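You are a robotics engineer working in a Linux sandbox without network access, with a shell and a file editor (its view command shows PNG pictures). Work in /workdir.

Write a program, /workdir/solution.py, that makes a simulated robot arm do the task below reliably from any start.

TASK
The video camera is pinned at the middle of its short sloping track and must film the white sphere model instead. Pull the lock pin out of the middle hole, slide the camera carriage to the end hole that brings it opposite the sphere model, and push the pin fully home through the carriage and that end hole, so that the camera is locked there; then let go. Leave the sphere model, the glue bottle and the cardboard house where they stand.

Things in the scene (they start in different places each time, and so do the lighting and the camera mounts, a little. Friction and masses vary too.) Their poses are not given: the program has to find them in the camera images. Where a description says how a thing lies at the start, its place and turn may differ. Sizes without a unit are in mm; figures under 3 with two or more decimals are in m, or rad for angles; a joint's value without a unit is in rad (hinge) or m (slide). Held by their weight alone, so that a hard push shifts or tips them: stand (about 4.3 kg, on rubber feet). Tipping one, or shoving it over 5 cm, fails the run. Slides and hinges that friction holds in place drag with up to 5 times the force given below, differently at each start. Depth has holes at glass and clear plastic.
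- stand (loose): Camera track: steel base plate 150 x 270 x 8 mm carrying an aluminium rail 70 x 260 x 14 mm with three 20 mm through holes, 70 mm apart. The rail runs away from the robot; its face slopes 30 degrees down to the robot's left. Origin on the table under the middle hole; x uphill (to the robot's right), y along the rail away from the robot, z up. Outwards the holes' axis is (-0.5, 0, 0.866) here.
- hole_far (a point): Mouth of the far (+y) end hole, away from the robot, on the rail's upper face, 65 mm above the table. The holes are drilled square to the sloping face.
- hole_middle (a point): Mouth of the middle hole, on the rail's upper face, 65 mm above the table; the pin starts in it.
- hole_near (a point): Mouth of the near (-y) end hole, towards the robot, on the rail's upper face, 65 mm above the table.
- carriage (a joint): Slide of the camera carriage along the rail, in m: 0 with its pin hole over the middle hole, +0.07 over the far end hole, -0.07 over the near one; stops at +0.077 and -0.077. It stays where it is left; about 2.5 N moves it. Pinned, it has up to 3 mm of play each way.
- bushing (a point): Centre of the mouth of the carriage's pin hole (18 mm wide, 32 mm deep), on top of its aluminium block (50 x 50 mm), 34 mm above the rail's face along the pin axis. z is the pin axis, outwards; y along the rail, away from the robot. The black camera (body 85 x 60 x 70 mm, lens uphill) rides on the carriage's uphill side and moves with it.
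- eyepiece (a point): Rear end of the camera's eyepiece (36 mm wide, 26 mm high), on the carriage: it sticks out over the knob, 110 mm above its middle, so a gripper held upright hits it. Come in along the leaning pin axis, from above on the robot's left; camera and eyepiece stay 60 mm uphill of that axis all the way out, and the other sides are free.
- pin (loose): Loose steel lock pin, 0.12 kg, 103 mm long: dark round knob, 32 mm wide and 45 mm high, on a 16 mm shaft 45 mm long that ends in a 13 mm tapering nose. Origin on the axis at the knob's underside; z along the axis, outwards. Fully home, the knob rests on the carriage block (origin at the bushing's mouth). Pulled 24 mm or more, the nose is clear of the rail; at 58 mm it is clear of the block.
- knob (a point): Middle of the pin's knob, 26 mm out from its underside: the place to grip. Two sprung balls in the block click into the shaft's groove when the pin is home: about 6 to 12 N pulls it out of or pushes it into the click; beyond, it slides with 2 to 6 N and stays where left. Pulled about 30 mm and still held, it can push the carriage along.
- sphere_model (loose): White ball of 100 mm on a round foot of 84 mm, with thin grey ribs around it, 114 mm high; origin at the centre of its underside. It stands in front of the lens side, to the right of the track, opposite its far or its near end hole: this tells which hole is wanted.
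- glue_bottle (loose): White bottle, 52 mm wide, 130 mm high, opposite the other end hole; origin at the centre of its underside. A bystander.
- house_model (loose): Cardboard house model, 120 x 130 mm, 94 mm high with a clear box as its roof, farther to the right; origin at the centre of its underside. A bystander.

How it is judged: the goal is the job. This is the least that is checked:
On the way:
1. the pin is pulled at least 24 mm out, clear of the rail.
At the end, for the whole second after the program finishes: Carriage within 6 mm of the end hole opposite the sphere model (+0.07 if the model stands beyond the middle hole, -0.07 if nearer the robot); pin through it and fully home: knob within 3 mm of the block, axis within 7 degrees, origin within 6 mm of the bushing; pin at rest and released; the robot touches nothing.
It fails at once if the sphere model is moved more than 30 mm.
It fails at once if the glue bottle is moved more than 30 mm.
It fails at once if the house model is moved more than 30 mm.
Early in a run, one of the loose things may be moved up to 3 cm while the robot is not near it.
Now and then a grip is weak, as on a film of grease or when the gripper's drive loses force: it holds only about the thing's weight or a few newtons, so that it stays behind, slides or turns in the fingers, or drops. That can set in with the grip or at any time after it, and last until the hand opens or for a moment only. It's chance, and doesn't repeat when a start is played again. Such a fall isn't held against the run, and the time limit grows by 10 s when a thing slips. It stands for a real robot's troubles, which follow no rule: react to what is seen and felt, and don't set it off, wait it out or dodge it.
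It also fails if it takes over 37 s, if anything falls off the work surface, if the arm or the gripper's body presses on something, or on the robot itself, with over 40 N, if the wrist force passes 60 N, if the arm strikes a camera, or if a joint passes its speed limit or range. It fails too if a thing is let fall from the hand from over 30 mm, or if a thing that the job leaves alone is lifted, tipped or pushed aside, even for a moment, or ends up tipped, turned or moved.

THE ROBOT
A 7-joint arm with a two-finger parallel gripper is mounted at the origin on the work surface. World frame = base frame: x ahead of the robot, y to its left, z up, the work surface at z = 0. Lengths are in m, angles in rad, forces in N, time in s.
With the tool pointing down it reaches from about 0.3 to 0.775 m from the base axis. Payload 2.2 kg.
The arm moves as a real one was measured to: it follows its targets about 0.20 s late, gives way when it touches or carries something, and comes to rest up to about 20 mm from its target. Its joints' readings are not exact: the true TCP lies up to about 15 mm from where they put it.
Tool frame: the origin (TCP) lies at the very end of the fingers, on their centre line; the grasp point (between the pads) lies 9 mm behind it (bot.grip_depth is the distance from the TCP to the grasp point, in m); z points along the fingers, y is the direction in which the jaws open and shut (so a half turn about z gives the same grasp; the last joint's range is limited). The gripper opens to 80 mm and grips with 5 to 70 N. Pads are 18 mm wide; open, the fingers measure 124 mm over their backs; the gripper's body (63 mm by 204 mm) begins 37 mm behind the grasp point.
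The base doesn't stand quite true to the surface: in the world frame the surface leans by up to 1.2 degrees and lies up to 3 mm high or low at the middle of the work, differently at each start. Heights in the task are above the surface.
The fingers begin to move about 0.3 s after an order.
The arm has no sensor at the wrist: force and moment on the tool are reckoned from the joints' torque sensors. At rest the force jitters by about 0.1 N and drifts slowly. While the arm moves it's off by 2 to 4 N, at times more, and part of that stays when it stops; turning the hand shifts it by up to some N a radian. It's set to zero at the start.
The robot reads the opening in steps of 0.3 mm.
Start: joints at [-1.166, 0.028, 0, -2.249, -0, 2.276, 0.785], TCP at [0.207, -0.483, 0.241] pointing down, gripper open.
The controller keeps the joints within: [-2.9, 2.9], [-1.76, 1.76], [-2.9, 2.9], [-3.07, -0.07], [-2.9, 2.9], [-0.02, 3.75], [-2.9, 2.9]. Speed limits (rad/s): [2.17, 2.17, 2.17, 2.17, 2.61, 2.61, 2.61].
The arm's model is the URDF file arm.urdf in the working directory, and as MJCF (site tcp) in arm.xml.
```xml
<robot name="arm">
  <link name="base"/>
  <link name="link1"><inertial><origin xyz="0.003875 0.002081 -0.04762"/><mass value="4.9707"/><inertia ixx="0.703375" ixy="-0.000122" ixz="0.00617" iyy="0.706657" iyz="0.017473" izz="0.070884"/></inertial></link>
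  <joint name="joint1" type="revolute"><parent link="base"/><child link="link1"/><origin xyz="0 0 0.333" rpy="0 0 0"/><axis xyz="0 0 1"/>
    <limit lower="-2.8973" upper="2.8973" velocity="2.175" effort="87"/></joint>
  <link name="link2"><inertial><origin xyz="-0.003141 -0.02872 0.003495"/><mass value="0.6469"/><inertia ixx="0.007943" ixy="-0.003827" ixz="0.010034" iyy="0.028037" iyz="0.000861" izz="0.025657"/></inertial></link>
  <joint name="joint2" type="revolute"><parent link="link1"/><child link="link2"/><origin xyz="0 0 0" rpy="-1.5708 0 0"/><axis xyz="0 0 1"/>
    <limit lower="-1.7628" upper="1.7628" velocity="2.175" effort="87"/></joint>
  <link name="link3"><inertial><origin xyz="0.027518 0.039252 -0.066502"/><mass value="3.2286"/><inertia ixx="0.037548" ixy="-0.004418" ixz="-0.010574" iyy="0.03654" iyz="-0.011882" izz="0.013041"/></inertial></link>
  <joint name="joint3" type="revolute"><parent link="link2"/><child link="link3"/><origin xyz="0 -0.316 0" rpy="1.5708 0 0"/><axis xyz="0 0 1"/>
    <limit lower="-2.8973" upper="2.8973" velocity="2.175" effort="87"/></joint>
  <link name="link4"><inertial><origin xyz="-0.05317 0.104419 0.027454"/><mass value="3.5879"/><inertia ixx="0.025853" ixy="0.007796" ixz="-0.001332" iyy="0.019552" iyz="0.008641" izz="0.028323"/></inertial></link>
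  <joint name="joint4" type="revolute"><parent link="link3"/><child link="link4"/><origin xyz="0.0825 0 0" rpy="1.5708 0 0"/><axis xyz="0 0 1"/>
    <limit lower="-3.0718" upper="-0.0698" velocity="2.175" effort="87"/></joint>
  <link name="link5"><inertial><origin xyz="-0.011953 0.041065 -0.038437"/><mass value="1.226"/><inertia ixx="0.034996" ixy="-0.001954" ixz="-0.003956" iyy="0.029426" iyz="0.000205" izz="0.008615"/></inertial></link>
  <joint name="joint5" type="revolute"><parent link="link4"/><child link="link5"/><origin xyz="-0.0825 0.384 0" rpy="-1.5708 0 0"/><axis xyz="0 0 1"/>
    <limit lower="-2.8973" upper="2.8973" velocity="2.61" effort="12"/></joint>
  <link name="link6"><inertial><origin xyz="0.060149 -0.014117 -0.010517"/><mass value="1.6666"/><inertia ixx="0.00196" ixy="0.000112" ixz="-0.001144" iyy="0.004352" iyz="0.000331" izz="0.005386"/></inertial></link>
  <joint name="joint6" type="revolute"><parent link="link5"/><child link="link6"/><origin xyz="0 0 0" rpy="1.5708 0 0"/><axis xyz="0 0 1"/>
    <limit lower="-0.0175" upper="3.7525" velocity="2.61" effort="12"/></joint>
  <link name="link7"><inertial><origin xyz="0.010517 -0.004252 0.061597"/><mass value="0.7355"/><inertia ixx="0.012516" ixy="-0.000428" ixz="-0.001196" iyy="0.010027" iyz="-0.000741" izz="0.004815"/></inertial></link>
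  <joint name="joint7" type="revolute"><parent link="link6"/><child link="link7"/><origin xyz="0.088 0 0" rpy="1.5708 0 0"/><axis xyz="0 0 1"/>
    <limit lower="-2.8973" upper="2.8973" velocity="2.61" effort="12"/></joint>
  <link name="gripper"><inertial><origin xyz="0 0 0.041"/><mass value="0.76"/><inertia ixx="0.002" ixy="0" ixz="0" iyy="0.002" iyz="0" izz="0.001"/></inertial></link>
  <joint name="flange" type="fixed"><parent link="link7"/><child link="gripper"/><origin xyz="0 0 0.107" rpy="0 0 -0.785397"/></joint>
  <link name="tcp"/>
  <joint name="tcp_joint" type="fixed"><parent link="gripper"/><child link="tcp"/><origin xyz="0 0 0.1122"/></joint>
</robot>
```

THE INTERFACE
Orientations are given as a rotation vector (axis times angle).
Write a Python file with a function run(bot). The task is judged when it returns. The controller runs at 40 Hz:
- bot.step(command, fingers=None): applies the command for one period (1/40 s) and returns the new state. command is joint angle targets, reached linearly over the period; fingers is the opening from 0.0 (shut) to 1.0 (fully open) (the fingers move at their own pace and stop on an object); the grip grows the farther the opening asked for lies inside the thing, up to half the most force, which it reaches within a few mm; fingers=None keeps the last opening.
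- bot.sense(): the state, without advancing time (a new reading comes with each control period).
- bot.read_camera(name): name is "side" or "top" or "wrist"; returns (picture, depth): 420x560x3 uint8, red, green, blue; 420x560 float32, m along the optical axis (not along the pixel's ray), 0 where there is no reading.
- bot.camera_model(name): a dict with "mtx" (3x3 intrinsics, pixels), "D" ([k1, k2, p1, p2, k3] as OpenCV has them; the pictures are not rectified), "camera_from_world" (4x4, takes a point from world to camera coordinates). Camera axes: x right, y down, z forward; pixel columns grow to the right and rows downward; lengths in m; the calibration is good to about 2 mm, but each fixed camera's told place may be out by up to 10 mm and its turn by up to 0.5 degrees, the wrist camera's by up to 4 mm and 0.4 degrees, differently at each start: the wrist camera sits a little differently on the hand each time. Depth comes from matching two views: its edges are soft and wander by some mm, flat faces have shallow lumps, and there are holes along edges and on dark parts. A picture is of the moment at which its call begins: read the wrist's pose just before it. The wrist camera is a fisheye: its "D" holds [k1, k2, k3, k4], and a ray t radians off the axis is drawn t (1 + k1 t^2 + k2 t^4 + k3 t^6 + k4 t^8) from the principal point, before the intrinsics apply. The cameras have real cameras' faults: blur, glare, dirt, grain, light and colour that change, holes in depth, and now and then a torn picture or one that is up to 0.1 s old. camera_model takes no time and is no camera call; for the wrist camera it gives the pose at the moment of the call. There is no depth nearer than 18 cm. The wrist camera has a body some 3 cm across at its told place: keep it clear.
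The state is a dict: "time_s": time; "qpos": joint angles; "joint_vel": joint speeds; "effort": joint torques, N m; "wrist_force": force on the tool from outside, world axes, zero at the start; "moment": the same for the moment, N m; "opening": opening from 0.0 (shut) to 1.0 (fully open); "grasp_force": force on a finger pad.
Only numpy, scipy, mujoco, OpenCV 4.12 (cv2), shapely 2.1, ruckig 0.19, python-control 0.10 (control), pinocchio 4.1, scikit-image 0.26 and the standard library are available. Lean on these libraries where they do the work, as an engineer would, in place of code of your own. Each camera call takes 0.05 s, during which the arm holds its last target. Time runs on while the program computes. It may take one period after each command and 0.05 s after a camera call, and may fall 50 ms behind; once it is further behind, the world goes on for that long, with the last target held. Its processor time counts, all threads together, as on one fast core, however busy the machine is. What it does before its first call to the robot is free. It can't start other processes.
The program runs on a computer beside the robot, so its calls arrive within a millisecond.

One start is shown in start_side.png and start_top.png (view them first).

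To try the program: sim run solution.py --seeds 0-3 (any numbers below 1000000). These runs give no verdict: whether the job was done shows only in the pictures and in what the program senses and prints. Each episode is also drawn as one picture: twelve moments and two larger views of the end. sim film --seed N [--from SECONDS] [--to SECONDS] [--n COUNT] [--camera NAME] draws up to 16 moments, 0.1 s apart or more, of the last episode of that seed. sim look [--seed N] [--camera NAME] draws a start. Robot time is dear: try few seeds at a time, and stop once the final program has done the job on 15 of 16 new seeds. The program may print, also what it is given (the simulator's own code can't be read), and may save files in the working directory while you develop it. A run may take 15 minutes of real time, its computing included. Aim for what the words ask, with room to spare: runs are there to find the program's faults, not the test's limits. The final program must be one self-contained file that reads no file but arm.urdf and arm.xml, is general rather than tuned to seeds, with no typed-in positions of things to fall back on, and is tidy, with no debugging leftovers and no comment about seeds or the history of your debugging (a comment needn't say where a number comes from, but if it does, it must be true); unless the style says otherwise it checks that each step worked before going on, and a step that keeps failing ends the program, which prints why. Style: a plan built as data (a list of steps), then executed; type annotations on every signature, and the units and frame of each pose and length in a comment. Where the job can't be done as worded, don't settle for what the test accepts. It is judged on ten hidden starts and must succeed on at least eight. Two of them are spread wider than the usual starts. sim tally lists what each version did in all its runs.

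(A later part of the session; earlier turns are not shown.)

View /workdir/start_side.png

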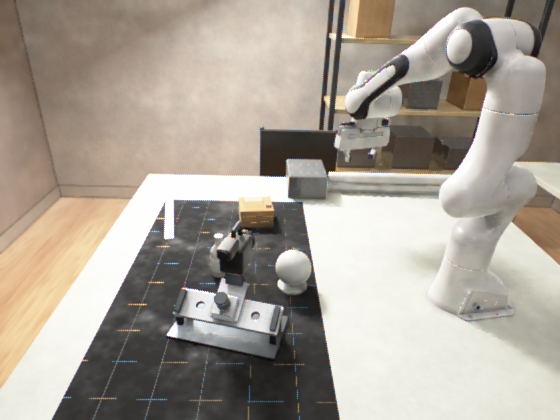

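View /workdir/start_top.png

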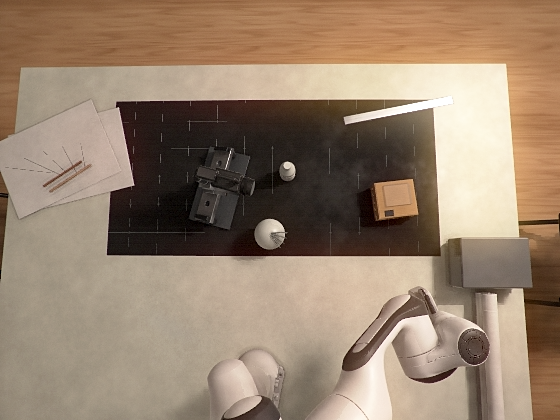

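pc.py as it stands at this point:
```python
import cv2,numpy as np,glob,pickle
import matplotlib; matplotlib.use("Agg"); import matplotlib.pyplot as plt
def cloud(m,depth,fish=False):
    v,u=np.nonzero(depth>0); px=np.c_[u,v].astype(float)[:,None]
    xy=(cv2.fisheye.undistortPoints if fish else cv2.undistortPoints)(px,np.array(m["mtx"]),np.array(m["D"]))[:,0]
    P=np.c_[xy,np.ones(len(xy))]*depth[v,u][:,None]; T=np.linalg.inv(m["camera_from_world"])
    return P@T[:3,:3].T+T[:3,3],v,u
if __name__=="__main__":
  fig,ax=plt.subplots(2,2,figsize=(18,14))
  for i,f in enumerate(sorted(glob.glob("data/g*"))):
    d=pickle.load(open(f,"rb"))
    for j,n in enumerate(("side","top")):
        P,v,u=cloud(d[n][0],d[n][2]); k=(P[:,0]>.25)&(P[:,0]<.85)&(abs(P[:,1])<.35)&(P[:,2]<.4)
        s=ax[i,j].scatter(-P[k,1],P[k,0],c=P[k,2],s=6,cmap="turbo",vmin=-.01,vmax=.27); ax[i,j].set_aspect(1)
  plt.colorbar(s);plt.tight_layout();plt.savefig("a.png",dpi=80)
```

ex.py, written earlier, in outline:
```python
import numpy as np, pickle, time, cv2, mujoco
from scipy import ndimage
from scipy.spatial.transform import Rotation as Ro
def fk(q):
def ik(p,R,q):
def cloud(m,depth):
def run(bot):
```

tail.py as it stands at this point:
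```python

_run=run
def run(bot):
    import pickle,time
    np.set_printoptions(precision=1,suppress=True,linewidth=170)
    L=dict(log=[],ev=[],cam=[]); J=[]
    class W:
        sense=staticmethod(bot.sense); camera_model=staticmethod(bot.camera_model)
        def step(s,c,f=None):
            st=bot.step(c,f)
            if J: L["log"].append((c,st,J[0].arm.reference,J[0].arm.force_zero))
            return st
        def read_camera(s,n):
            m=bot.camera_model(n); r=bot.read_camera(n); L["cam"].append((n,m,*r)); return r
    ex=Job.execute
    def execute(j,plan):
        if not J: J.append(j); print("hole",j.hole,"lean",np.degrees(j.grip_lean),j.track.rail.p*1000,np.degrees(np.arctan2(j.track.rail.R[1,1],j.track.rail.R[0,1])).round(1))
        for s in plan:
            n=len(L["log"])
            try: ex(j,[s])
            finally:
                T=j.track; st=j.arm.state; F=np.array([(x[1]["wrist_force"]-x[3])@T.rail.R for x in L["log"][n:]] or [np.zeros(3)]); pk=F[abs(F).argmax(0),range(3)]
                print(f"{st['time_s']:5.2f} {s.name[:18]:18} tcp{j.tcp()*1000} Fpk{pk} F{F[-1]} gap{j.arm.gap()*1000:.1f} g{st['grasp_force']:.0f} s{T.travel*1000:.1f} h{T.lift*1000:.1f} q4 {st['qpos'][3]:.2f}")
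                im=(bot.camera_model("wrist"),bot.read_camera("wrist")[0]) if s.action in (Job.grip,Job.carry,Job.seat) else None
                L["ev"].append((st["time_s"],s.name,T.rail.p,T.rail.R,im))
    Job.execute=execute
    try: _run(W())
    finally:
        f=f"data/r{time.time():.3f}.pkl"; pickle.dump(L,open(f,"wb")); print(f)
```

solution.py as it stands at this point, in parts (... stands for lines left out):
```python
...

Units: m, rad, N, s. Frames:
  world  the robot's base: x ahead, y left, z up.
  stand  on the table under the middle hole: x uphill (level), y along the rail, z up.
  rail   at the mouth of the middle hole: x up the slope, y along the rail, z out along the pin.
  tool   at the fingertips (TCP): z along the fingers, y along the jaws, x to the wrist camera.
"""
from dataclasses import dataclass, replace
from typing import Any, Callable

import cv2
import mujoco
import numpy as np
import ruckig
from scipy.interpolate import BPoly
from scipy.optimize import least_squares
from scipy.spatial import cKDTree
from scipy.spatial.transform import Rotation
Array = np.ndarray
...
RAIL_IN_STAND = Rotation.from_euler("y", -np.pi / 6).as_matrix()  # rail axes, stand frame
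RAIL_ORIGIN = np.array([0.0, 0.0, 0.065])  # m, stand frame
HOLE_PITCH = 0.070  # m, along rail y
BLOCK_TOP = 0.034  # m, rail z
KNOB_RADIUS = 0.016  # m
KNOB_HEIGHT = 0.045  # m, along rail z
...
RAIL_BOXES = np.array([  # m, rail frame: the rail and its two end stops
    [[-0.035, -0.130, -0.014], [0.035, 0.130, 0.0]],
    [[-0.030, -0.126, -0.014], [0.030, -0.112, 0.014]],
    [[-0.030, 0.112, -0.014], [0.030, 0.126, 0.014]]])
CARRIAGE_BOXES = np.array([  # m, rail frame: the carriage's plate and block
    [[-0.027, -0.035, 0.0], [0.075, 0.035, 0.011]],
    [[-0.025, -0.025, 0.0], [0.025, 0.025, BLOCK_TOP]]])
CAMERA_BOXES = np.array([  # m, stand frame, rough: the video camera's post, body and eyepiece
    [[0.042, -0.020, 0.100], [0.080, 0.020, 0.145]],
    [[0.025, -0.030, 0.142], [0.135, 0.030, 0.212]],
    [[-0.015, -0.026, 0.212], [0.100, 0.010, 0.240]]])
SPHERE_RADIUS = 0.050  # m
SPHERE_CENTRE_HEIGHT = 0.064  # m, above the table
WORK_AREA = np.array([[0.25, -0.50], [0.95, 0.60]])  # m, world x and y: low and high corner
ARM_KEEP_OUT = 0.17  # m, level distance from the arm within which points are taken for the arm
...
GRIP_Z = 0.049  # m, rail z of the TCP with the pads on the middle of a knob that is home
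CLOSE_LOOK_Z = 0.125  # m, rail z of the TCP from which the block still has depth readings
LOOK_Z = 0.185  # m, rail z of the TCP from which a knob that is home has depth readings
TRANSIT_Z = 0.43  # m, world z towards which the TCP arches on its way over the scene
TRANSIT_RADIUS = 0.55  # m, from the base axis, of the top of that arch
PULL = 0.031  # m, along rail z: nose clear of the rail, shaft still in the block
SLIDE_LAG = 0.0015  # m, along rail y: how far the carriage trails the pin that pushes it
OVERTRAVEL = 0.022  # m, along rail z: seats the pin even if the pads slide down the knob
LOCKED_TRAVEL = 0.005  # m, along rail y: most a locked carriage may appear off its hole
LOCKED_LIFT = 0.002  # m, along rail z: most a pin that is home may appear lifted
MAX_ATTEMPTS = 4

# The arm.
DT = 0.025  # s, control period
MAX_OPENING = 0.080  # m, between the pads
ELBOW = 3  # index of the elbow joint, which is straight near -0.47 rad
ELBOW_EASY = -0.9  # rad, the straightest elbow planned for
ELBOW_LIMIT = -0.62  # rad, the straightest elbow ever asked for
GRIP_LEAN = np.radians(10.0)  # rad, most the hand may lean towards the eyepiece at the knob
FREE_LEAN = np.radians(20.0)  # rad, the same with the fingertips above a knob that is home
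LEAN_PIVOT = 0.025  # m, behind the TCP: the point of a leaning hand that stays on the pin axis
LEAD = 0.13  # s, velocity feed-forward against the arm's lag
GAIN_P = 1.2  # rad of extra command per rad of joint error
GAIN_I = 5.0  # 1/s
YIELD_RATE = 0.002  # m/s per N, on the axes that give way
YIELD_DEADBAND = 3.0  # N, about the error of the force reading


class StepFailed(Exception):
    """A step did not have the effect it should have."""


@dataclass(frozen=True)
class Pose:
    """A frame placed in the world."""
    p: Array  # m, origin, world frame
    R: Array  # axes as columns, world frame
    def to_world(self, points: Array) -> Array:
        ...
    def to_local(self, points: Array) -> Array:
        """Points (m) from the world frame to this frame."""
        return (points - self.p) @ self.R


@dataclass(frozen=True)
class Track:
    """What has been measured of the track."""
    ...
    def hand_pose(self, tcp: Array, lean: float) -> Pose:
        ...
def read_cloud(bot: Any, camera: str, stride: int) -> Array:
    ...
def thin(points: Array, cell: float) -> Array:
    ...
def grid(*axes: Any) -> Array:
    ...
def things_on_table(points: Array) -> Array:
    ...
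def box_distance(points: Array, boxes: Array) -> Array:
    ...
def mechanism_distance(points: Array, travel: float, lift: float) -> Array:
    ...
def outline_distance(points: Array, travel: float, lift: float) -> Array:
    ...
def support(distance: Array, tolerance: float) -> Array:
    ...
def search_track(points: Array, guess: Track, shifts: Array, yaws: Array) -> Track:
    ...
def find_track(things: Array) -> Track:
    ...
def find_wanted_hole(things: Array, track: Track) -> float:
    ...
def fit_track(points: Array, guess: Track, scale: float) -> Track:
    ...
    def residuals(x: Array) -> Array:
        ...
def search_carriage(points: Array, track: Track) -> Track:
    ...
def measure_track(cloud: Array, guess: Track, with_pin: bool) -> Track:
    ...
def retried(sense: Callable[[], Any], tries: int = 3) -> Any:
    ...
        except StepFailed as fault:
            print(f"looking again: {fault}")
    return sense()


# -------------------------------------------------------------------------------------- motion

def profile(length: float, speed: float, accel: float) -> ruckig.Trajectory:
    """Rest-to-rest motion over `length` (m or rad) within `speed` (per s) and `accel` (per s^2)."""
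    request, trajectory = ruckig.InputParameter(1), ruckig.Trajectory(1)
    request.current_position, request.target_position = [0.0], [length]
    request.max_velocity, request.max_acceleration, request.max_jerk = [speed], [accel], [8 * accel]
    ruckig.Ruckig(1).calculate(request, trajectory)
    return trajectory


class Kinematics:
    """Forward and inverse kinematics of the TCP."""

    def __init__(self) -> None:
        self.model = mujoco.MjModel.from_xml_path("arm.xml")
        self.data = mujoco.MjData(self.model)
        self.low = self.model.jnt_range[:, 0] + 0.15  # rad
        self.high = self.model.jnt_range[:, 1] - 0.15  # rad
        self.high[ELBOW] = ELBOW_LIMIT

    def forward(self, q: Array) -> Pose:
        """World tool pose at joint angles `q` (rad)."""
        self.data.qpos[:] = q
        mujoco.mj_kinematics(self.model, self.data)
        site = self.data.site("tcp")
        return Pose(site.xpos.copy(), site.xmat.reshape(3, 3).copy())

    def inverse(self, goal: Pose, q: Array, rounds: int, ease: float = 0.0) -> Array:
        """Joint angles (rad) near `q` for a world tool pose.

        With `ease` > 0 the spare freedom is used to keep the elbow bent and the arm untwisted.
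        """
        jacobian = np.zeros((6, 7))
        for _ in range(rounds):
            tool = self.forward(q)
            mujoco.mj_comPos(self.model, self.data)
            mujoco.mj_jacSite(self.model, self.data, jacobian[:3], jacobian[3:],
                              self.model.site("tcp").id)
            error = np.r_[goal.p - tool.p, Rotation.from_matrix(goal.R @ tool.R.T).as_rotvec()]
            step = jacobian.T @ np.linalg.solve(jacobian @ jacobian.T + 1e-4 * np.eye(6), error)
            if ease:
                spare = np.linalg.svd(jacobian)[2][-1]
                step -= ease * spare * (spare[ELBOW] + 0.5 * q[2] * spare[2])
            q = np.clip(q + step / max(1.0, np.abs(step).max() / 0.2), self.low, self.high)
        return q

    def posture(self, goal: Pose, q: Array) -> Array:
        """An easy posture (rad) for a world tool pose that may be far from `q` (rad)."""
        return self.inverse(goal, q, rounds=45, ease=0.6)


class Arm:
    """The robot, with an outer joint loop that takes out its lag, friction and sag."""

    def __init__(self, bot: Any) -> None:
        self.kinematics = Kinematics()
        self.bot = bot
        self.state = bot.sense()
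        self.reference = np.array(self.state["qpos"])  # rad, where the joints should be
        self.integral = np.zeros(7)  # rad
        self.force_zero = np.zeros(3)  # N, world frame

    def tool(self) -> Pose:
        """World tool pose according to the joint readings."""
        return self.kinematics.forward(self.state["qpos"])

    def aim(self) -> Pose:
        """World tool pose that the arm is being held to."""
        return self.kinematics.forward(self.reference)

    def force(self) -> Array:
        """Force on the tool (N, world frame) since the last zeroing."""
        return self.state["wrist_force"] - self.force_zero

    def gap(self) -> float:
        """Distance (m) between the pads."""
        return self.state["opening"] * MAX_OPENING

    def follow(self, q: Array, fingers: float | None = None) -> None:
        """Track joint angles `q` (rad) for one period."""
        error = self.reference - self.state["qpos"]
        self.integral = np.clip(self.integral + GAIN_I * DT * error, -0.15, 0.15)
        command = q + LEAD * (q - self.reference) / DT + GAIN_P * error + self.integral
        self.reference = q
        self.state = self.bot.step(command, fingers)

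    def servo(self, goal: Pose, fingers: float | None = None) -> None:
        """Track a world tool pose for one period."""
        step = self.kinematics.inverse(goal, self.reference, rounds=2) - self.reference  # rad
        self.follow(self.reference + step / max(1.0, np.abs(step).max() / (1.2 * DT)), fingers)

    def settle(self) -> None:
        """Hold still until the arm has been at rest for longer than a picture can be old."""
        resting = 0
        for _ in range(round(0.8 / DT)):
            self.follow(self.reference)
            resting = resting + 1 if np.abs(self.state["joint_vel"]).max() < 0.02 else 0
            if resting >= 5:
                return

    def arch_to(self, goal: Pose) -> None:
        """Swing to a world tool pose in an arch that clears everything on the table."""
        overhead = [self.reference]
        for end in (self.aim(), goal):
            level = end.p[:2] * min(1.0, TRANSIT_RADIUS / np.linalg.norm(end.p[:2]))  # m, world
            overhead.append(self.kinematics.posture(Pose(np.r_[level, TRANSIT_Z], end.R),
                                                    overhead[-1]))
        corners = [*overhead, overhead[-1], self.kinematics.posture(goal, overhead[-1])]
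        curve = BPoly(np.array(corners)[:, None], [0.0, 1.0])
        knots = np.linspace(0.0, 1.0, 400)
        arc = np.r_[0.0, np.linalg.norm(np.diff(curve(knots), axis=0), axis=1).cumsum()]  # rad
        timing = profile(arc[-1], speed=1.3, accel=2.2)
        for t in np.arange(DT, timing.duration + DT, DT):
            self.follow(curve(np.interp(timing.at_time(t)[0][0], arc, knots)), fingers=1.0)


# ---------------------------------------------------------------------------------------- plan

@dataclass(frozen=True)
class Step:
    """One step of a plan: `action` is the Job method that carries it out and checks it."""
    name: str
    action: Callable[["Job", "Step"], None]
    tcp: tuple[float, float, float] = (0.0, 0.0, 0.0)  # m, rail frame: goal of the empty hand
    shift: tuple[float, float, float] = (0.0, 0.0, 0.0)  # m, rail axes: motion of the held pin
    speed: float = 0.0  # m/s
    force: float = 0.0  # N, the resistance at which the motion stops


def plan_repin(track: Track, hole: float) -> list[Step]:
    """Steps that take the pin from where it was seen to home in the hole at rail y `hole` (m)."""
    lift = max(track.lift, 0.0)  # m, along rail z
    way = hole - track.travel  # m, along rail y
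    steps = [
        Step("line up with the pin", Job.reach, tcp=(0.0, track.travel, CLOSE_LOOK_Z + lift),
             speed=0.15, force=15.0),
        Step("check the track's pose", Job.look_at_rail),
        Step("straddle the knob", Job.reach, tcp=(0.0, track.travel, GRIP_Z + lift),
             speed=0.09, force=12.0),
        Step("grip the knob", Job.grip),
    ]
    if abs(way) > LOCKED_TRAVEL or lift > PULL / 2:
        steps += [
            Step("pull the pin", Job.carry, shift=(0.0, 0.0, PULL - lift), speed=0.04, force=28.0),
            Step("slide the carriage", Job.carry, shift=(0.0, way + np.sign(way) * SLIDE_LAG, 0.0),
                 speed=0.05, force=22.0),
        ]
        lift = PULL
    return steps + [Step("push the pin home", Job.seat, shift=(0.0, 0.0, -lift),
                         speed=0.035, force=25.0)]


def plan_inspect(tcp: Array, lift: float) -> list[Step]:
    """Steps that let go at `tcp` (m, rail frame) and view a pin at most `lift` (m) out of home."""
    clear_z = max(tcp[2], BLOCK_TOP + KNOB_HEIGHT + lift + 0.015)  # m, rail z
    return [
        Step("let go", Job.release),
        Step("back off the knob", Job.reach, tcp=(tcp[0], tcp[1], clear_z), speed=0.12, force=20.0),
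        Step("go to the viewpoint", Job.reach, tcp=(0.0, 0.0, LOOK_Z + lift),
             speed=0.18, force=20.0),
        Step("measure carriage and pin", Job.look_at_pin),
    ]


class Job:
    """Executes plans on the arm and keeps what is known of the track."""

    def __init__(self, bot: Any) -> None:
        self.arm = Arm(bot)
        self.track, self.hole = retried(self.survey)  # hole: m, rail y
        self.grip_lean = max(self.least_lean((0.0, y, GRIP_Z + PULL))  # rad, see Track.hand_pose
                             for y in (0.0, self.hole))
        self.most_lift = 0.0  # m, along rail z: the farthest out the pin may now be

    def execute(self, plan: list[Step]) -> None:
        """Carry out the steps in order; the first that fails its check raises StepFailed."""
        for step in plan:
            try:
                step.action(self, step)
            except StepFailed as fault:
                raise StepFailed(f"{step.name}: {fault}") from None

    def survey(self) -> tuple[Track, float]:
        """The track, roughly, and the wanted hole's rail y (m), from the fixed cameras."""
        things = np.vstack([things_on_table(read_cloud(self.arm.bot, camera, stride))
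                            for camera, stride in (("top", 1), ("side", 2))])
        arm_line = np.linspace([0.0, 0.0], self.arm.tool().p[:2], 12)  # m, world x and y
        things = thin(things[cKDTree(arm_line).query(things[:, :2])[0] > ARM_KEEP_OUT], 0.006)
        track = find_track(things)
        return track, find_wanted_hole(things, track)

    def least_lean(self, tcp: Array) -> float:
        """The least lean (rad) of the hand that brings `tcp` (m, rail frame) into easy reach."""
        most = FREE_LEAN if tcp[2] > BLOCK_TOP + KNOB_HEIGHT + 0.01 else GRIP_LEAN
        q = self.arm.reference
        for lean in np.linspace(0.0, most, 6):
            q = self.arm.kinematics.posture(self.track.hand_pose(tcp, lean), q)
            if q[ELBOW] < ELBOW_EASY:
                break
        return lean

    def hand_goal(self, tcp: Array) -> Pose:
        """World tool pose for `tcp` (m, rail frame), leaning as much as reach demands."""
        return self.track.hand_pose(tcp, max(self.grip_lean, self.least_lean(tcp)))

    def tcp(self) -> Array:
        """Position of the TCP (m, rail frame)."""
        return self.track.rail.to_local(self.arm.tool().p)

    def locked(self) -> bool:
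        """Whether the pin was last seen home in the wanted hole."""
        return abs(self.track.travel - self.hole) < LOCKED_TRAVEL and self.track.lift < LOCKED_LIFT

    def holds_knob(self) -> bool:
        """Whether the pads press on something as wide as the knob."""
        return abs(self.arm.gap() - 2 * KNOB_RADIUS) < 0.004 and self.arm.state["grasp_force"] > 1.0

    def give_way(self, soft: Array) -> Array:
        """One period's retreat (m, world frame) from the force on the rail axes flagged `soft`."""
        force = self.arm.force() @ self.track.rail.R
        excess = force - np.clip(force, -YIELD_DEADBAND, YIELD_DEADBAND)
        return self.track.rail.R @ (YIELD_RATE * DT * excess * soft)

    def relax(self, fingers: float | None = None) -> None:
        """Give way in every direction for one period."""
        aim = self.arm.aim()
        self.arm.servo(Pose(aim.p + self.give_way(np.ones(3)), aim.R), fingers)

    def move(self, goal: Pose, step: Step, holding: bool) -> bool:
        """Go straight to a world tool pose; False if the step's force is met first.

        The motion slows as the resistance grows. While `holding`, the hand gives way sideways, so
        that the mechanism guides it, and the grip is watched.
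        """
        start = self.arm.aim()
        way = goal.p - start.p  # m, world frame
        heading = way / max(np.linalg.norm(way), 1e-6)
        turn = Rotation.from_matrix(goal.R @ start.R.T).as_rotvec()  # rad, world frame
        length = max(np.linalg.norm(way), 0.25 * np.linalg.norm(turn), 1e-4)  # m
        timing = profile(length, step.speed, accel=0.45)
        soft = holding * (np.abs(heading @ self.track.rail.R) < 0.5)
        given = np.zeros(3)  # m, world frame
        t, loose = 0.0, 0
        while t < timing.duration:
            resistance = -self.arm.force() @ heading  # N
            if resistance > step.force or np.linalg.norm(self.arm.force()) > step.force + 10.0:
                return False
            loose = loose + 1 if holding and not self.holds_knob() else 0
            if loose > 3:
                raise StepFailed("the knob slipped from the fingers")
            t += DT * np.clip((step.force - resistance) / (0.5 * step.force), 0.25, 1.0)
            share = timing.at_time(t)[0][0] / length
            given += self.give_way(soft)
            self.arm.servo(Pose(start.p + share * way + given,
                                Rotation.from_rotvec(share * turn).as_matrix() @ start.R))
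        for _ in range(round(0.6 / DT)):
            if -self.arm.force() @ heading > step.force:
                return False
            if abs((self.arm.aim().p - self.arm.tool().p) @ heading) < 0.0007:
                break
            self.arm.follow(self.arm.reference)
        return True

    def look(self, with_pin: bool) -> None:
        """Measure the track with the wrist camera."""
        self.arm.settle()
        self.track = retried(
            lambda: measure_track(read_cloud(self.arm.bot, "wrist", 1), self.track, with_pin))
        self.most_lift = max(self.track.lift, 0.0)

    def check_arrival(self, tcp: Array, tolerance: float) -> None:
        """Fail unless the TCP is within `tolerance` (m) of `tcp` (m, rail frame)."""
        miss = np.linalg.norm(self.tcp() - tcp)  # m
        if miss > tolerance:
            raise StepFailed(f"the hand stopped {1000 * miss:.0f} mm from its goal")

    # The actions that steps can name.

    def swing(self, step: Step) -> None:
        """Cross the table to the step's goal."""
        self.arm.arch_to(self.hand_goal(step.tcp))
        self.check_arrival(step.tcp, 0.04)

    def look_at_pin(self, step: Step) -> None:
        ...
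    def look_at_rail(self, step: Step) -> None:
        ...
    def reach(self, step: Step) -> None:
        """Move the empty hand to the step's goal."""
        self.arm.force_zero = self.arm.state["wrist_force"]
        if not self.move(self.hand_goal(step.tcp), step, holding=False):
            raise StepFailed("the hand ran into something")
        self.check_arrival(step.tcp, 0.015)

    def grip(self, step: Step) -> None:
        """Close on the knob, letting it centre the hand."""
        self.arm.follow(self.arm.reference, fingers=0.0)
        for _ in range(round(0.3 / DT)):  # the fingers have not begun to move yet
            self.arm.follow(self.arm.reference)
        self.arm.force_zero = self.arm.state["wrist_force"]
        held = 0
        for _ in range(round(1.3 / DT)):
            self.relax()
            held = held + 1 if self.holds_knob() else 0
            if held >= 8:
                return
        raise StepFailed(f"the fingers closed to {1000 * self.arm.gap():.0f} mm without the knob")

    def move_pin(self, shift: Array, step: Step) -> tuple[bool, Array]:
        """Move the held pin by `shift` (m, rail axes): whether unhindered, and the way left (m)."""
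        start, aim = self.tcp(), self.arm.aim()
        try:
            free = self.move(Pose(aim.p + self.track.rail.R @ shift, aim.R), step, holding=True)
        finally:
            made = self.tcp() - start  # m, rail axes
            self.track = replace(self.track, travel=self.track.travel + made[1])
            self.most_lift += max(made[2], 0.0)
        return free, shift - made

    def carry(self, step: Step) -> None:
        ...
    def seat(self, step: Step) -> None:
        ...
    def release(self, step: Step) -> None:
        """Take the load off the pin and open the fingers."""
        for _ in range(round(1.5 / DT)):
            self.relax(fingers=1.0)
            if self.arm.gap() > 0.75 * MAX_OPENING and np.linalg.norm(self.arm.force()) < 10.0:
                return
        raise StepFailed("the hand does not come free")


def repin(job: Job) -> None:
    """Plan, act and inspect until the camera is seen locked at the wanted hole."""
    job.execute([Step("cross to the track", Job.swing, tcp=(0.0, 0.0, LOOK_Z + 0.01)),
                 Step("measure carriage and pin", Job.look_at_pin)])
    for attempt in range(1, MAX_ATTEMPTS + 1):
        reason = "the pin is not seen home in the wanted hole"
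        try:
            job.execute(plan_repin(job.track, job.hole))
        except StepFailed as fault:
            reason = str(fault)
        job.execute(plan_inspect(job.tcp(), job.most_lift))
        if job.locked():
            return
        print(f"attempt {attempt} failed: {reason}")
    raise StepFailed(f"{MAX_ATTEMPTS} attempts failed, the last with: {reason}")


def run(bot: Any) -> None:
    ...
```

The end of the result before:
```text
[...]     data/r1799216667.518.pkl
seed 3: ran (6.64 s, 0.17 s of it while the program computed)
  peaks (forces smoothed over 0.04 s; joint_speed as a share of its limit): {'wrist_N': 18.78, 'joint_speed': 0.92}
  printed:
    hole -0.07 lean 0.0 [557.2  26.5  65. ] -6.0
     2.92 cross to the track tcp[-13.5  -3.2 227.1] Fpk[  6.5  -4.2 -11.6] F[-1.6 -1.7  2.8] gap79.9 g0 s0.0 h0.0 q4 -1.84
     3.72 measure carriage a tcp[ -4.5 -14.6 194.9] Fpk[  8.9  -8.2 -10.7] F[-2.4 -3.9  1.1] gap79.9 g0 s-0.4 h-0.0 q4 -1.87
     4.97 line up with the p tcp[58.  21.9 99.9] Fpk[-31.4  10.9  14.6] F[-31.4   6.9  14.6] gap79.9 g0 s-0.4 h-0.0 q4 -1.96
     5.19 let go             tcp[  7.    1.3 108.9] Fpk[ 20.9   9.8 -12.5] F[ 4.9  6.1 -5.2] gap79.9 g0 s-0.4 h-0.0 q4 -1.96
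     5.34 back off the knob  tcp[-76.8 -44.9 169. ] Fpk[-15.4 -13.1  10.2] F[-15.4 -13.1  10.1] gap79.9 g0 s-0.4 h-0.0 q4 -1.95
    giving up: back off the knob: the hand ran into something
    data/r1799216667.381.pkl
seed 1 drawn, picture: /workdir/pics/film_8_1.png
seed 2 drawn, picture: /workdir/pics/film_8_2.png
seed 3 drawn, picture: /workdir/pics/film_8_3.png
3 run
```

```bash
cd /workdir; cat > idn.py <<'E'
from pc import *
import ex,mujoco
from scipy.optimize import lsq_linear
np.set_printoptions(precision=2,suppress=True,linewidth=170)
runs=[]
for f in sorted(glob.glob("data/[re]*")):
    L=pickle.load(open(f,"rb"))["log"][:160 if "/r" in f else 250]
    C=np.array([x[0] for x in L]);g=lambda k:np.array([x[1][k] for x in L]);Q=g("qpos");t=g("time_s");V=g("joint_vel");A=np.gradient(V,t,axis=0)
    tau=[];Js=[]
    for q,v,a in zip(Q,V,A):
        Js.append(ex.fk(q)[2]); ex.M.opt.gravity[:]=0; ex.M.opt.disableflags|=1; ex.D.qvel[:]=v;ex.D.qacc[:]=a;mujoco.mj_inverse(ex.M,ex.D);tau.append(ex.D.qfrc_inverse.copy())
    runs.append((t,C,Q,V,np.array(tau),Js))
for d in np.arange(0,.16,.0125):
    X=[];Y=[]
    for t,C,Q,V,tau,Js in runs:
        E=np.array([np.interp(t-d,t,C[:,j]) for j in range(7)]).T-Q
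        for e,v,ta,J in zip(E,V,tau,Js):
            P=J[:3].T@J[:3];R=J[3:].T@J[3:];k=abs(v)>.03
            X.append(np.c_[np.diag(e),P@e,R@e,-np.diag(v),-P@v,-R@v,-np.diag(np.sign(v))][k]);Y.append(ta[k])
    X=np.vstack(X);Y=np.hstack(Y);w=np.linalg.lstsq(X,Y)[0];print(round(d,4),np.std(X@w-Y).round(3),w)
fig,ax=plt.subplots(2,1,figsize=(16,10));t,C,Q,*_=runs[3];ax[0].plot(t,C[:,[0,1,3]],'--');ax[0].plot(t,Q[:,[0,1,3]]);plt.savefig("a.png",dpi=70)
E
python3 idn.py
```

```text
0.0 2.061 [ 48.59  51.14  49.5   -0.3  108.9    9.18  12.55 197.05  -8.89   8.76  13.56 -18.78   2.79   7.16   0.64  -1.58   7.4    0.73   1.16  -0.21   2.44   0.88   1.25  -0.28
  -0.5 ]
0.0125 1.829 [ 51.63  52.    48.39   1.66 107.67  11.72  11.53 216.28  -5.64   8.8   13.06 -15.99   3.3    7.66   1.02  -1.08  10.88   0.99   1.12  -0.15   2.24   0.86   1.37  -0.15
  -0.37]
0.025 1.572 [ 54.48  51.89  45.51   3.91 100.92  15.37  10.88 236.94  -0.11   8.77  12.29 -13.03   3.83   7.58   1.54  -0.42  14.76   1.5    1.06  -0.08   1.99   0.82   1.46   0.04
  -0.17]
0.0375 1.332 [ 57.87  51.34  42.12   6.08  91.4   20.33  11.64 262.86   7.14   8.72  11.39 -10.48   4.35   6.85   2.12   0.3   18.6    2.19   1.01  -0.01   1.77   0.78   1.54   0.29
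   0.08]
0.05 1.098 [ 61.08  48.97  35.87   8.24  69.97  27.29  14.   289.87  19.03   8.6   10.11  -7.97   4.83   4.93   2.85   1.3   22.75   3.31   0.94   0.08   1.49   0.69   1.55   0.64
   0.44]
0.0625 0.963 [ 65.26  45.43  28.96   9.82  41.69  35.46  17.72 323.29  33.63   8.49   8.64  -5.88   5.19   2.44   3.51   2.3   26.87   4.54   0.86   0.17   1.23   0.58   1.5    1.05
   0.85]
0.075 1.049 [ 70.81  39.8   17.56  10.5   -4.2   44.36  22.19 355.82  53.42   8.5    6.84  -4.4    5.31  -0.93   4.     3.39  31.27   5.92   0.75   0.29   0.9    0.39   1.3    1.55
   1.34]
0.0875 1.373 [ 81.18  34.68   4.26   9.65 -55.33  50.39  23.55 391.24  73.07   8.9    5.28  -4.61   5.12  -3.69   3.85   3.94  35.07   6.78   0.65   0.43   0.66   0.17   1.02   1.97
   1.75]
0.1 1.997 [  99.23   31.79  -14.75    6.09 -116.82   50.21   17.65  412.9    89.97   10.05    4.21   -7.55    4.28   -5.36    2.94    3.83   38.07    6.68    0.5     0.65    0.46
   -0.15    0.59    2.21    2.03]
0.1125 2.655 [ 129.49   35.82  -28.86    0.52 -167.9    43.06    2.45  416.24   97.26   12.34    4.37  -13.63    3.04   -5.07    1.47    2.89   37.75    5.31    0.22    0.89    0.56
   -0.46    0.14    2.16    2.07]
0.125 3.525 [ 162.39   46.63  -21.76   -5.36 -201.95   30.96  -17.9   369.37   95.37   15.17    5.81  -21.81    1.63   -3.31   -0.05    1.78   31.87    3.09   -0.15    1.18    1.06
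   -0.78   -0.3     1.85    1.95]
0.1375 4.25 [ 181.42   54.1     7.74   -8.23 -202.21   21.21  -36.6   307.84   89.67   16.41    7.01  -28.08    0.87   -0.56   -1.07    0.86   22.77    1.08   -0.39    1.32    1.75
   -0.95   -0.43    1.53    1.74]
0.15 5.003 [ 154.85   56.78   65.75   -6.78 -139.65   15.26  -44.23  201.37   71.86   15.11    8.09  -33.58    0.66    2.78   -1.3     0.66    9.09   -0.79   -0.57    1.28    2.7
   -0.93   -0.11    1.09    1.42]
```

```bash
cd /workdir; cat > plant.py <<'E'
import mujoco,numpy as np,pickle,glob
class Plant:
    def __init__(s,q,d=.075,kx=400,kq=1,b=1,fr=(1,.9,1,1.1,.8,.6,.4)):
        s.M=mujoco.MjModel.from_xml_path("arm.xml");s.M.opt.gravity[:]=0;s.M.opt.timestep=.0025;s.M.dof_frictionloss[:]=np.abs(fr);s.M.dof_solimp[:,:2]=.99;s.D=mujoco.MjData(s.M);s.D.qpos[:]=q
        s.M.dof_damping[:]=b*np.array([4,6,5,5,3,2,1.]);s.Kq=kq*np.array([40,30,50,25,35,25,10.]);s.Kx=np.r_[[kx]*3,15,15,15];s.Bx=b*np.r_[37,37,37,2,2,2]
        s.d=d;s.C=[q.copy()];s.ext=lambda p,v:np.zeros(3);s.F=np.zeros(3);s.J=np.zeros((6,7))
    def step(s,c):
        s.C.append(np.array(c));J=s.J;D=s.D
        for i in range(10):
            u=max(0,(D.time-s.d)/.025);k=int(u);c=s.C[k]+(u-k)*(s.C[k+1]-s.C[k]);mujoco.mj_step1(s.M,D);mujoco.mj_jacSite(s.M,D,J[:3],J[3:],0);e=c-D.qpos
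            s.F=s.ext(D.site_xpos[0],J[:3]@D.qvel);D.qfrc_applied[:]=s.Kq*e+J.T@(s.Kx*(J@e)-s.Bx*(J@D.qvel))+J[:3].T@s.F;mujoco.mj_step2(s.M,D)
        return D.qpos.copy()
if __name__=="__main__":
    from scipy.optimize import least_squares
    np.set_printoptions(precision=3,suppress=True,linewidth=170)
    for f in sorted(glob.glob("data/r*")):
        L=[x for x in pickle.load(open(f,"rb"))["log"] if x[1]["time_s"]<3.7];C=[x[0] for x in L];Q=np.array([x[1]["qpos"] for x in L])
        def res(x):
            P=Plant(Q[0],*x[:4],x[4:]);return (np.array([P.step(c) for c in C])-Q).ravel()
        x0=np.array([.075,400,1,1,1,.9,1,1.1,.8,.6,.4]);r=least_squares(res,x0,x_scale=x0,diff_step=.01,max_nfev=15);print(res(x0).std(),r.fun.std(),r.x)
E
python3 plant.py
```

```text
0.010888855276783575 0.007901864501972684 [  0.061 395.338   1.037   1.098   0.964   0.865   1.847   1.497   1.408   0.804   0.504]
0.00883434275553648 0.007023392694337833 [  0.064 402.615   1.083   1.069   1.624   1.128   1.513   1.14    1.204   1.083   0.575]
0.009257228944398026 0.006187025649845043 [  0.057 394.938   0.967   1.156   0.641   0.847   1.431   1.159   1.096   0.687   0.353]
```

```bash
cd /workdir; cat > ed.py <<'E'
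class Ed:
    def __init__(e): e.s=open("solution.py").read()
    def r(e,a,b):
        assert e.s.count(a)==1,(e.s.count(a),a)
        e.s=e.s.replace(a,b)
    def span(e,a,b,t):
        i=e.s.index(a);j=e.s.index(b,i);e.s=e.s[:i]+t+e.s[j:]
    def w(e):
        open("solution.py","w").write(e.s);open("dbg.py","w").write(e.s+open("tail.py").read())
E
sed -i 's/J\[0\].arm.reference/None/' tail.py
python3 - <<'E'
from ed import Ed
e=Ed()
e.r("from dataclasses","from collections import deque\nfrom dataclasses")
e.span("LEAD = ","\n\nclass StepFailed",'''LAG = 0.2  # s, by which the arm trails its commands
SERVO_GAIN = 5.0  # 1/s, on the pose error that the commands under way will not remove
TURN_SPEED = 0.5  # rad/s, of the tool under the servo
JOINT_SPEED = 1.2  # rad/s
STIFFNESS = 550.0  # N/m, about that of the arm at the TCP
FORCE_DEADBAND = 3.0  # N, about the error of the force reading
''')
e.r("the straightest elbow ever asked for","the straightest elbow considered")
e.r('''        return (points - self.p) @ self.R
''','''        return (points - self.p) @ self.R

    def error_to(self, goal: "Pose") -> Array:
        """Shift (m) and turn (rad), in world axes, that take this frame to `goal`."""
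        return np.r_[goal.p - self.p, Rotation.from_matrix(goal.R @ self.R.T).as_rotvec()]
''')
e.span("    def inverse(","    def force(self)",'''    def jacobian(self, q: Array) -> Array:
        """Tool shift (m) and turn (rad), in world axes, per rad of each joint at `q` (rad)."""
        self.forward(q)
        mujoco.mj_comPos(self.model, self.data)
        jacobian = np.zeros((6, 7))
        mujoco.mj_jacSite(self.model, self.data, jacobian[:3], jacobian[3:],
                          self.model.site("tcp").id)
        return jacobian

    def joint_step(self, q: Array, motion: Array) -> Array:
        """Joint changes (rad) at `q` for a small tool shift (m) and turn (rad) in world axes."""
        jacobian = self.jacobian(q)
        return jacobian.T @ np.linalg.solve(jacobian @ jacobian.T + 2e-4 * np.eye(6), motion)

    def posture(self, goal: Pose, q: Array) -> Array:
        """Joint angles (rad) for a world tool pose, from `q`: elbow bent, upper arm untwisted."""
        for _ in range(30):
            spare = np.linalg.svd(self.jacobian(q))[2][-1]
            step = self.joint_step(q, self.forward(q).error_to(goal))
            step -= 0.6 * spare * (spare[ELBOW] + 0.5 * q[2] * spare[2])
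            q = np.clip(q + capped(step, 0.3), self.low, self.high)
            q[ELBOW] = min(q[ELBOW], ELBOW_LIMIT)
        return q


class Arm:
    """The robot, with a Cartesian servo that works off its friction, sag and give."""

    def __init__(self, bot: Any) -> None:
        self.kinematics = Kinematics()
        self.bot = bot
        self.state = bot.sense()
        self.command = np.array(self.state["qpos"])  # rad
        self.under_way = deque(maxlen=round(LAG / DT))  # m and rad, world axes: latest tool motions
        self.force_zero = np.zeros(3)  # N, world frame

    def tool(self) -> Pose:
        """World tool pose according to the joint readings."""
        return self.kinematics.forward(self.state["qpos"])

''')
e.r("        self.high[ELBOW] = ELBOW_LIMIT\n","")
e.r("def profile(",'''def capped(vector: Array, length: float) -> Array:
    """The vector, shortened to at most `length` (in its own unit)."""
    return vector / max(1.0, np.linalg.norm(vector) / length)


def profile(''')
e.span("    def follow(","    def arch_to",'''    def drive(self, motion: Array, fingers: float | None = None) -> None:
        """Advance the command for one period by a tool shift (m) and turn (rad) in world axes."""
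        kinematics = self.kinematics
        step = kinematics.joint_step(self.state["qpos"], motion)
        share = 1.0 / max(1.0, np.abs(step).max() / (JOINT_SPEED * DT))
        self.command = np.clip(self.command + share * step, kinematics.low, kinematics.high)
        self.under_way.append(share * motion)
        self.state = self.bot.step(self.command, fingers)

    def hold(self, fingers: float | None = None) -> None:
        """Keep the command for one period."""
        self.drive(np.zeros(6), fingers)

    def servo(self, goal: Pose, heading: Array, speed: float) -> None:
        """One period towards a world tool pose, at most at `speed` (m/s) along world `heading`."""
        twist = SERVO_GAIN * (self.tool().error_to(goal) - sum(self.under_way))
        along = twist[:3] @ heading  # m/s
        velocity = np.clip(along, -speed, speed) * heading + capped(twist[:3] - along * heading, 0.1)
        self.drive(DT * np.r_[velocity, capped(twist[3:], TURN_SPEED)])

    def settle(self) -> None:
        """Hold still until the arm has been at rest for longer than a picture can be old."""
        resting = 0
        for _ in range(round(1.0 / DT)):
            self.hold()
            resting = resting + 1 if np.abs(self.state["joint_vel"]).max() < 0.02 else 0
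            if resting >= 5:
                return

''')
e.r("overhead = [self.reference]","overhead = [self.command]")
e.r("(self.aim(), goal)","(self.tool(), goal)")
e.r("speed=1.3, accel=2.2","JOINT_SPEED, accel=2.2")
e.r("""            self.follow(curve(np.interp(timing.at_time(t)[0][0], arc, knots)), fingers=1.0)
""","""            self.command = curve(np.interp(timing.at_time(t)[0][0], arc, knots))
            self.hold(fingers=1.0)
        self.settle()
""")
e.r("q = self.arm.reference",'q = self.arm.state["qpos"]')
e.span("    def give_way","    def look(self",'''    def give(self, soft: Array) -> Array:
        """Retreat (m, world axes) that would ease the force on the rail axes flagged `soft`."""
        force = self.arm.force() @ self.track.rail.R  # N, rail axes
        excess = force - np.clip(force, -FORCE_DEADBAND, FORCE_DEADBAND)
        return self.track.rail.R @ (soft * excess / STIFFNESS)

    def relax(self, turn: Array) -> None:
        """Give way in every direction for one period, keeping the tool's world axes at `turn`."""
        self.arm.servo(Pose(self.arm.tool().p + self.give(np.ones(3)), turn), np.zeros(3), 0.0)

    def move(self, goal: Pose, step: Step, holding: bool) -> bool:
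        """Go straight to a world tool pose; False if the step's force is met first.

        While `holding`, the hand gives way sideways, so that the mechanism guides it, and the grip
        is watched.
        """
        way = goal.p - self.arm.tool().p  # m, world axes
        length = max(np.linalg.norm(way), 1e-6)  # m
        heading = way / length
        soft = holding * (np.abs(heading @ self.track.rail.R) < 0.5)
        loose = 0
        for _ in range(round((length / step.speed + 2.0) / DT)):
            force = self.arm.force()
            if -force @ heading > step.force or np.linalg.norm(force) > step.force + 10.0:
                return False
            loose = loose + 1 if holding and not self.holds_knob() else 0
            if loose > 3:
                raise StepFailed("the knob slipped from the fingers")
            left = goal.p - self.arm.tool().p  # m, world axes
            if (left @ heading if holding else np.linalg.norm(left)) < step.tolerance:
                return True
            self.arm.servo(Pose(goal.p + self.give(soft), goal.R), heading, step.speed)
        if np.linalg.norm(left) > 3 * step.tolerance:
            raise StepFailed(f"the hand stalled {1000 * np.linalg.norm(left):.0f} mm from its goal")
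        return True

''')
e.span("    def check_arrival","    # The actions","")
e.r("        self.check_arrival(step.tcp, 0.04)\n","""        if np.linalg.norm(self.tcp() - step.tcp) > step.tolerance:
            raise StepFailed("the hand did not arrive")
""")
e.r("        self.check_arrival(step.tcp, 0.015)\n","")
e.r("Job.swing, tcp=(0.0, 0.0, LOOK_Z + 0.01)),","Job.swing, tcp=(0.0, 0.0, LOOK_Z + 0.02),\n                      tolerance=0.05),")
e.r("at which the motion stops\n","at which the motion stops\n    tolerance: float = 0.0015  # m, from the goal, within which the motion has arrived\n")
e.r("""        self.arm.follow(self.arm.reference, fingers=0.0)
""","")
e.r("""            self.arm.follow(self.arm.reference)
""","""            self.arm.hold(fingers=0.0)
""")
e.r("        held = 0\n","        turn, held = self.arm.tool().R, 0\n")
e.r("self.relax()","self.relax(turn)")
e.span("        start, aim =","        finally",'''        start = self.tcp()
        goal = Pose(self.track.rail.to_world(self.pin_goal + shift), self.grip_turn)
        try:
            free = self.move(goal, step, holding=True)
''')
e.r("        return free, shift - made\n","        self.pin_goal = self.pin_goal + shift\n        return free, self.pin_goal - self.tcp()\n")
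e.r("""            if held >= 8:
""","""            if held >= 8:
                self.pin_goal = self.tcp()
""")
e.r("        turn, held = self.arm.tool().R, 0\n","        held = 0\n")
e.r("self.relax(turn)","self.relax()")
e.span("    def relax","    def move(",'''    def relax(self) -> None:
        """Give way in every direction for one period, without turning the hand."""
        self.arm.servo(Pose(self.arm.tool().p + self.give(np.ones(3)), self.aim.R), np.zeros(3), 0.0)

''')
e.r("self.pin_goal = self.tcp()","self.aim = Pose(self.arm.tool().p, self.aim.R)")
e.r("Pose(self.track.rail.to_world(self.pin_goal + shift), self.grip_turn)","Pose(self.aim.p + self.track.rail.R @ shift, self.aim.R)")
e.r("        self.pin_goal = self.pin_goal + shift\n        return free, self.pin_goal - self.tcp()\n","        return free, self.track.rail.to_local(goal.p) - self.tcp()\n")
e.r("        way = goal.p - self.arm.tool().p  # m, world axes\n","        self.aim = goal\n        way = goal.p - self.arm.tool().p  # m, world axes\n")
e.r("        self.most_lift = 0.0  #","        self.aim = self.arm.tool()  # world tool pose last aimed for\n        self.most_lift = 0.0  #")
e.span('''        for _ in range(round(1.5 / DT)):
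            self.relax(fingers''',"\n\ndef repin",'''        for _ in range(round(1.5 / DT)):
            if np.linalg.norm(self.arm.force()) < 12.0:
                break
            self.relax()
        self.arm.hold(fingers=1.0)
        for _ in range(round(1.5 / DT)):
            if self.arm.gap() > 0.75 * MAX_OPENING:
                return
            if self.holds_knob():
                self.relax()
            else:
                self.arm.hold()
        raise StepFailed("the fingers do not open")
''')
e.r("speed=0.15, force=15.0)","speed=0.15, force=15.0, tolerance=0.004)")
e.r("clear_z), speed=0.12, force=20.0)","clear_z),\n             speed=0.12, force=20.0, tolerance=0.008)")
e.r("speed=0.18, force=20.0)","speed=0.18, force=20.0, tolerance=0.008)")
e.r("speed=0.04, force=28.0","speed=0.045, force=28.0")
e.r("speed=0.05, force=22.0","speed=0.06, force=22.0")
e.r("speed=0.035, force=25.0","speed=0.05, force=25.0")
e.w()
E
cat > mock.py <<'E'
import numpy as np,sys,solution as S
from plant import Plant
from scipy.spatial.transform import Rotation as Ro
import matplotlib; matplotlib.use("Agg"); import matplotlib.pyplot as plt
np.set_printoptions(precision=1,suppress=True)
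if len(sys.argv)>1:S.SERVO_GAIN=float(sys.argv[1])
fig,ax=plt.subplots(3,3,figsize=(20,13))
for col,(p,yaw,hole,drag,click,kw) in enumerate([((.65,.11),-25,.07,12,12,dict(d=.065,b=1.08,fr=(1.6,1.1,1.8,1.5,1.4,1,.5))),((.55,.02),-7,-.07,3,12,dict(d=.08,b=.95,fr=[.4]*7)),((.5,.2),0,-.07,12,8,dict(d=.065,b=1.08))]):
    rail=S.Pose(np.r_[p,.065],Ro.from_euler("z",yaw-90,degrees=True).as_matrix()@S.RAIL_IN_STAND)
    class B:
        def __init__(s): s.P=Plant(np.array([-1.166,.028,0,-2.249,0,2.276,.785]),**kw);s.o=1;s.f=[1]*12;s.g=None;s.x=np.zeros(3);s.P.ext=s.ext;s.L=[]
        def ext(s,p,v):
            if s.o>.4: s.g=None;return np.zeros(3)
            l=rail.to_local(p)
            if s.g is None:s.g=l-s.x
            k=1e4;d=l-s.g-s.x;fz=click if s.x[2]<.002 else 3
            s.x[1]+=d[1]-np.clip(d[1],-drag/k,drag/k);s.x[2]=max(0,s.x[2]+d[2]-np.clip(d[2],-fz/k,fz/k))
            return rail.R@(-k*(l-s.g-s.x))-5*v
        def sense(s): return dict(qpos=s.P.D.qpos.copy(),joint_vel=s.P.D.qvel.copy(),wrist_force=s.P.F.copy(),opening=s.o,grasp_force=30*(s.o<=.4),time_s=s.P.D.time)
        def step(s,c,f=None):
            s.f.append(s.f[-1] if f is None else f);s.o=np.clip(s.o+np.clip(s.f[-12]-s.o,-.03,.03),.4,1);s.P.step(c);D=s.P.D
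            s.L.append(np.r_[D.time,rail.to_local(D.site_xpos[0])*1e3,s.P.F@rail.R,Ro.from_matrix(rail.R.T@D.site_xmat[0].reshape(3,3)@np.diag([-1,1,-1])).as_rotvec(degrees=True),s.x[1:]*1e3]);return s.sense()
    b=B();S.Job.survey=lambda s:(S.Track(rail),hole);S.read_cloud=lambda *a:0;S.measure_track=lambda *a:S.Track(rail,*b.x[1:])
    S.run(b);L=np.array(b.L)[120:]
    ax[0,col].plot(L[:,0],L[:,[1,2,3,11]]);ax[0,col].set_ylim(-80,130);ax[1,col].plot(L[:,0],L[:,4:7]);ax[2,col].plot(L[:,0],L[:,7:10])
for a in ax.flat:a.grid()
plt.tight_layout();plt.savefig("a.png",dpi=85)
E
python3 mock.py
```

View /workdir/a.png

```text
locked: carriage at +69.7 mm, knob 0.0 mm off the block
locked: carriage at -71.4 mm, knob 0.0 mm off the block
locked: carriage at -69.9 mm, knob 0.0 mm off the block
```

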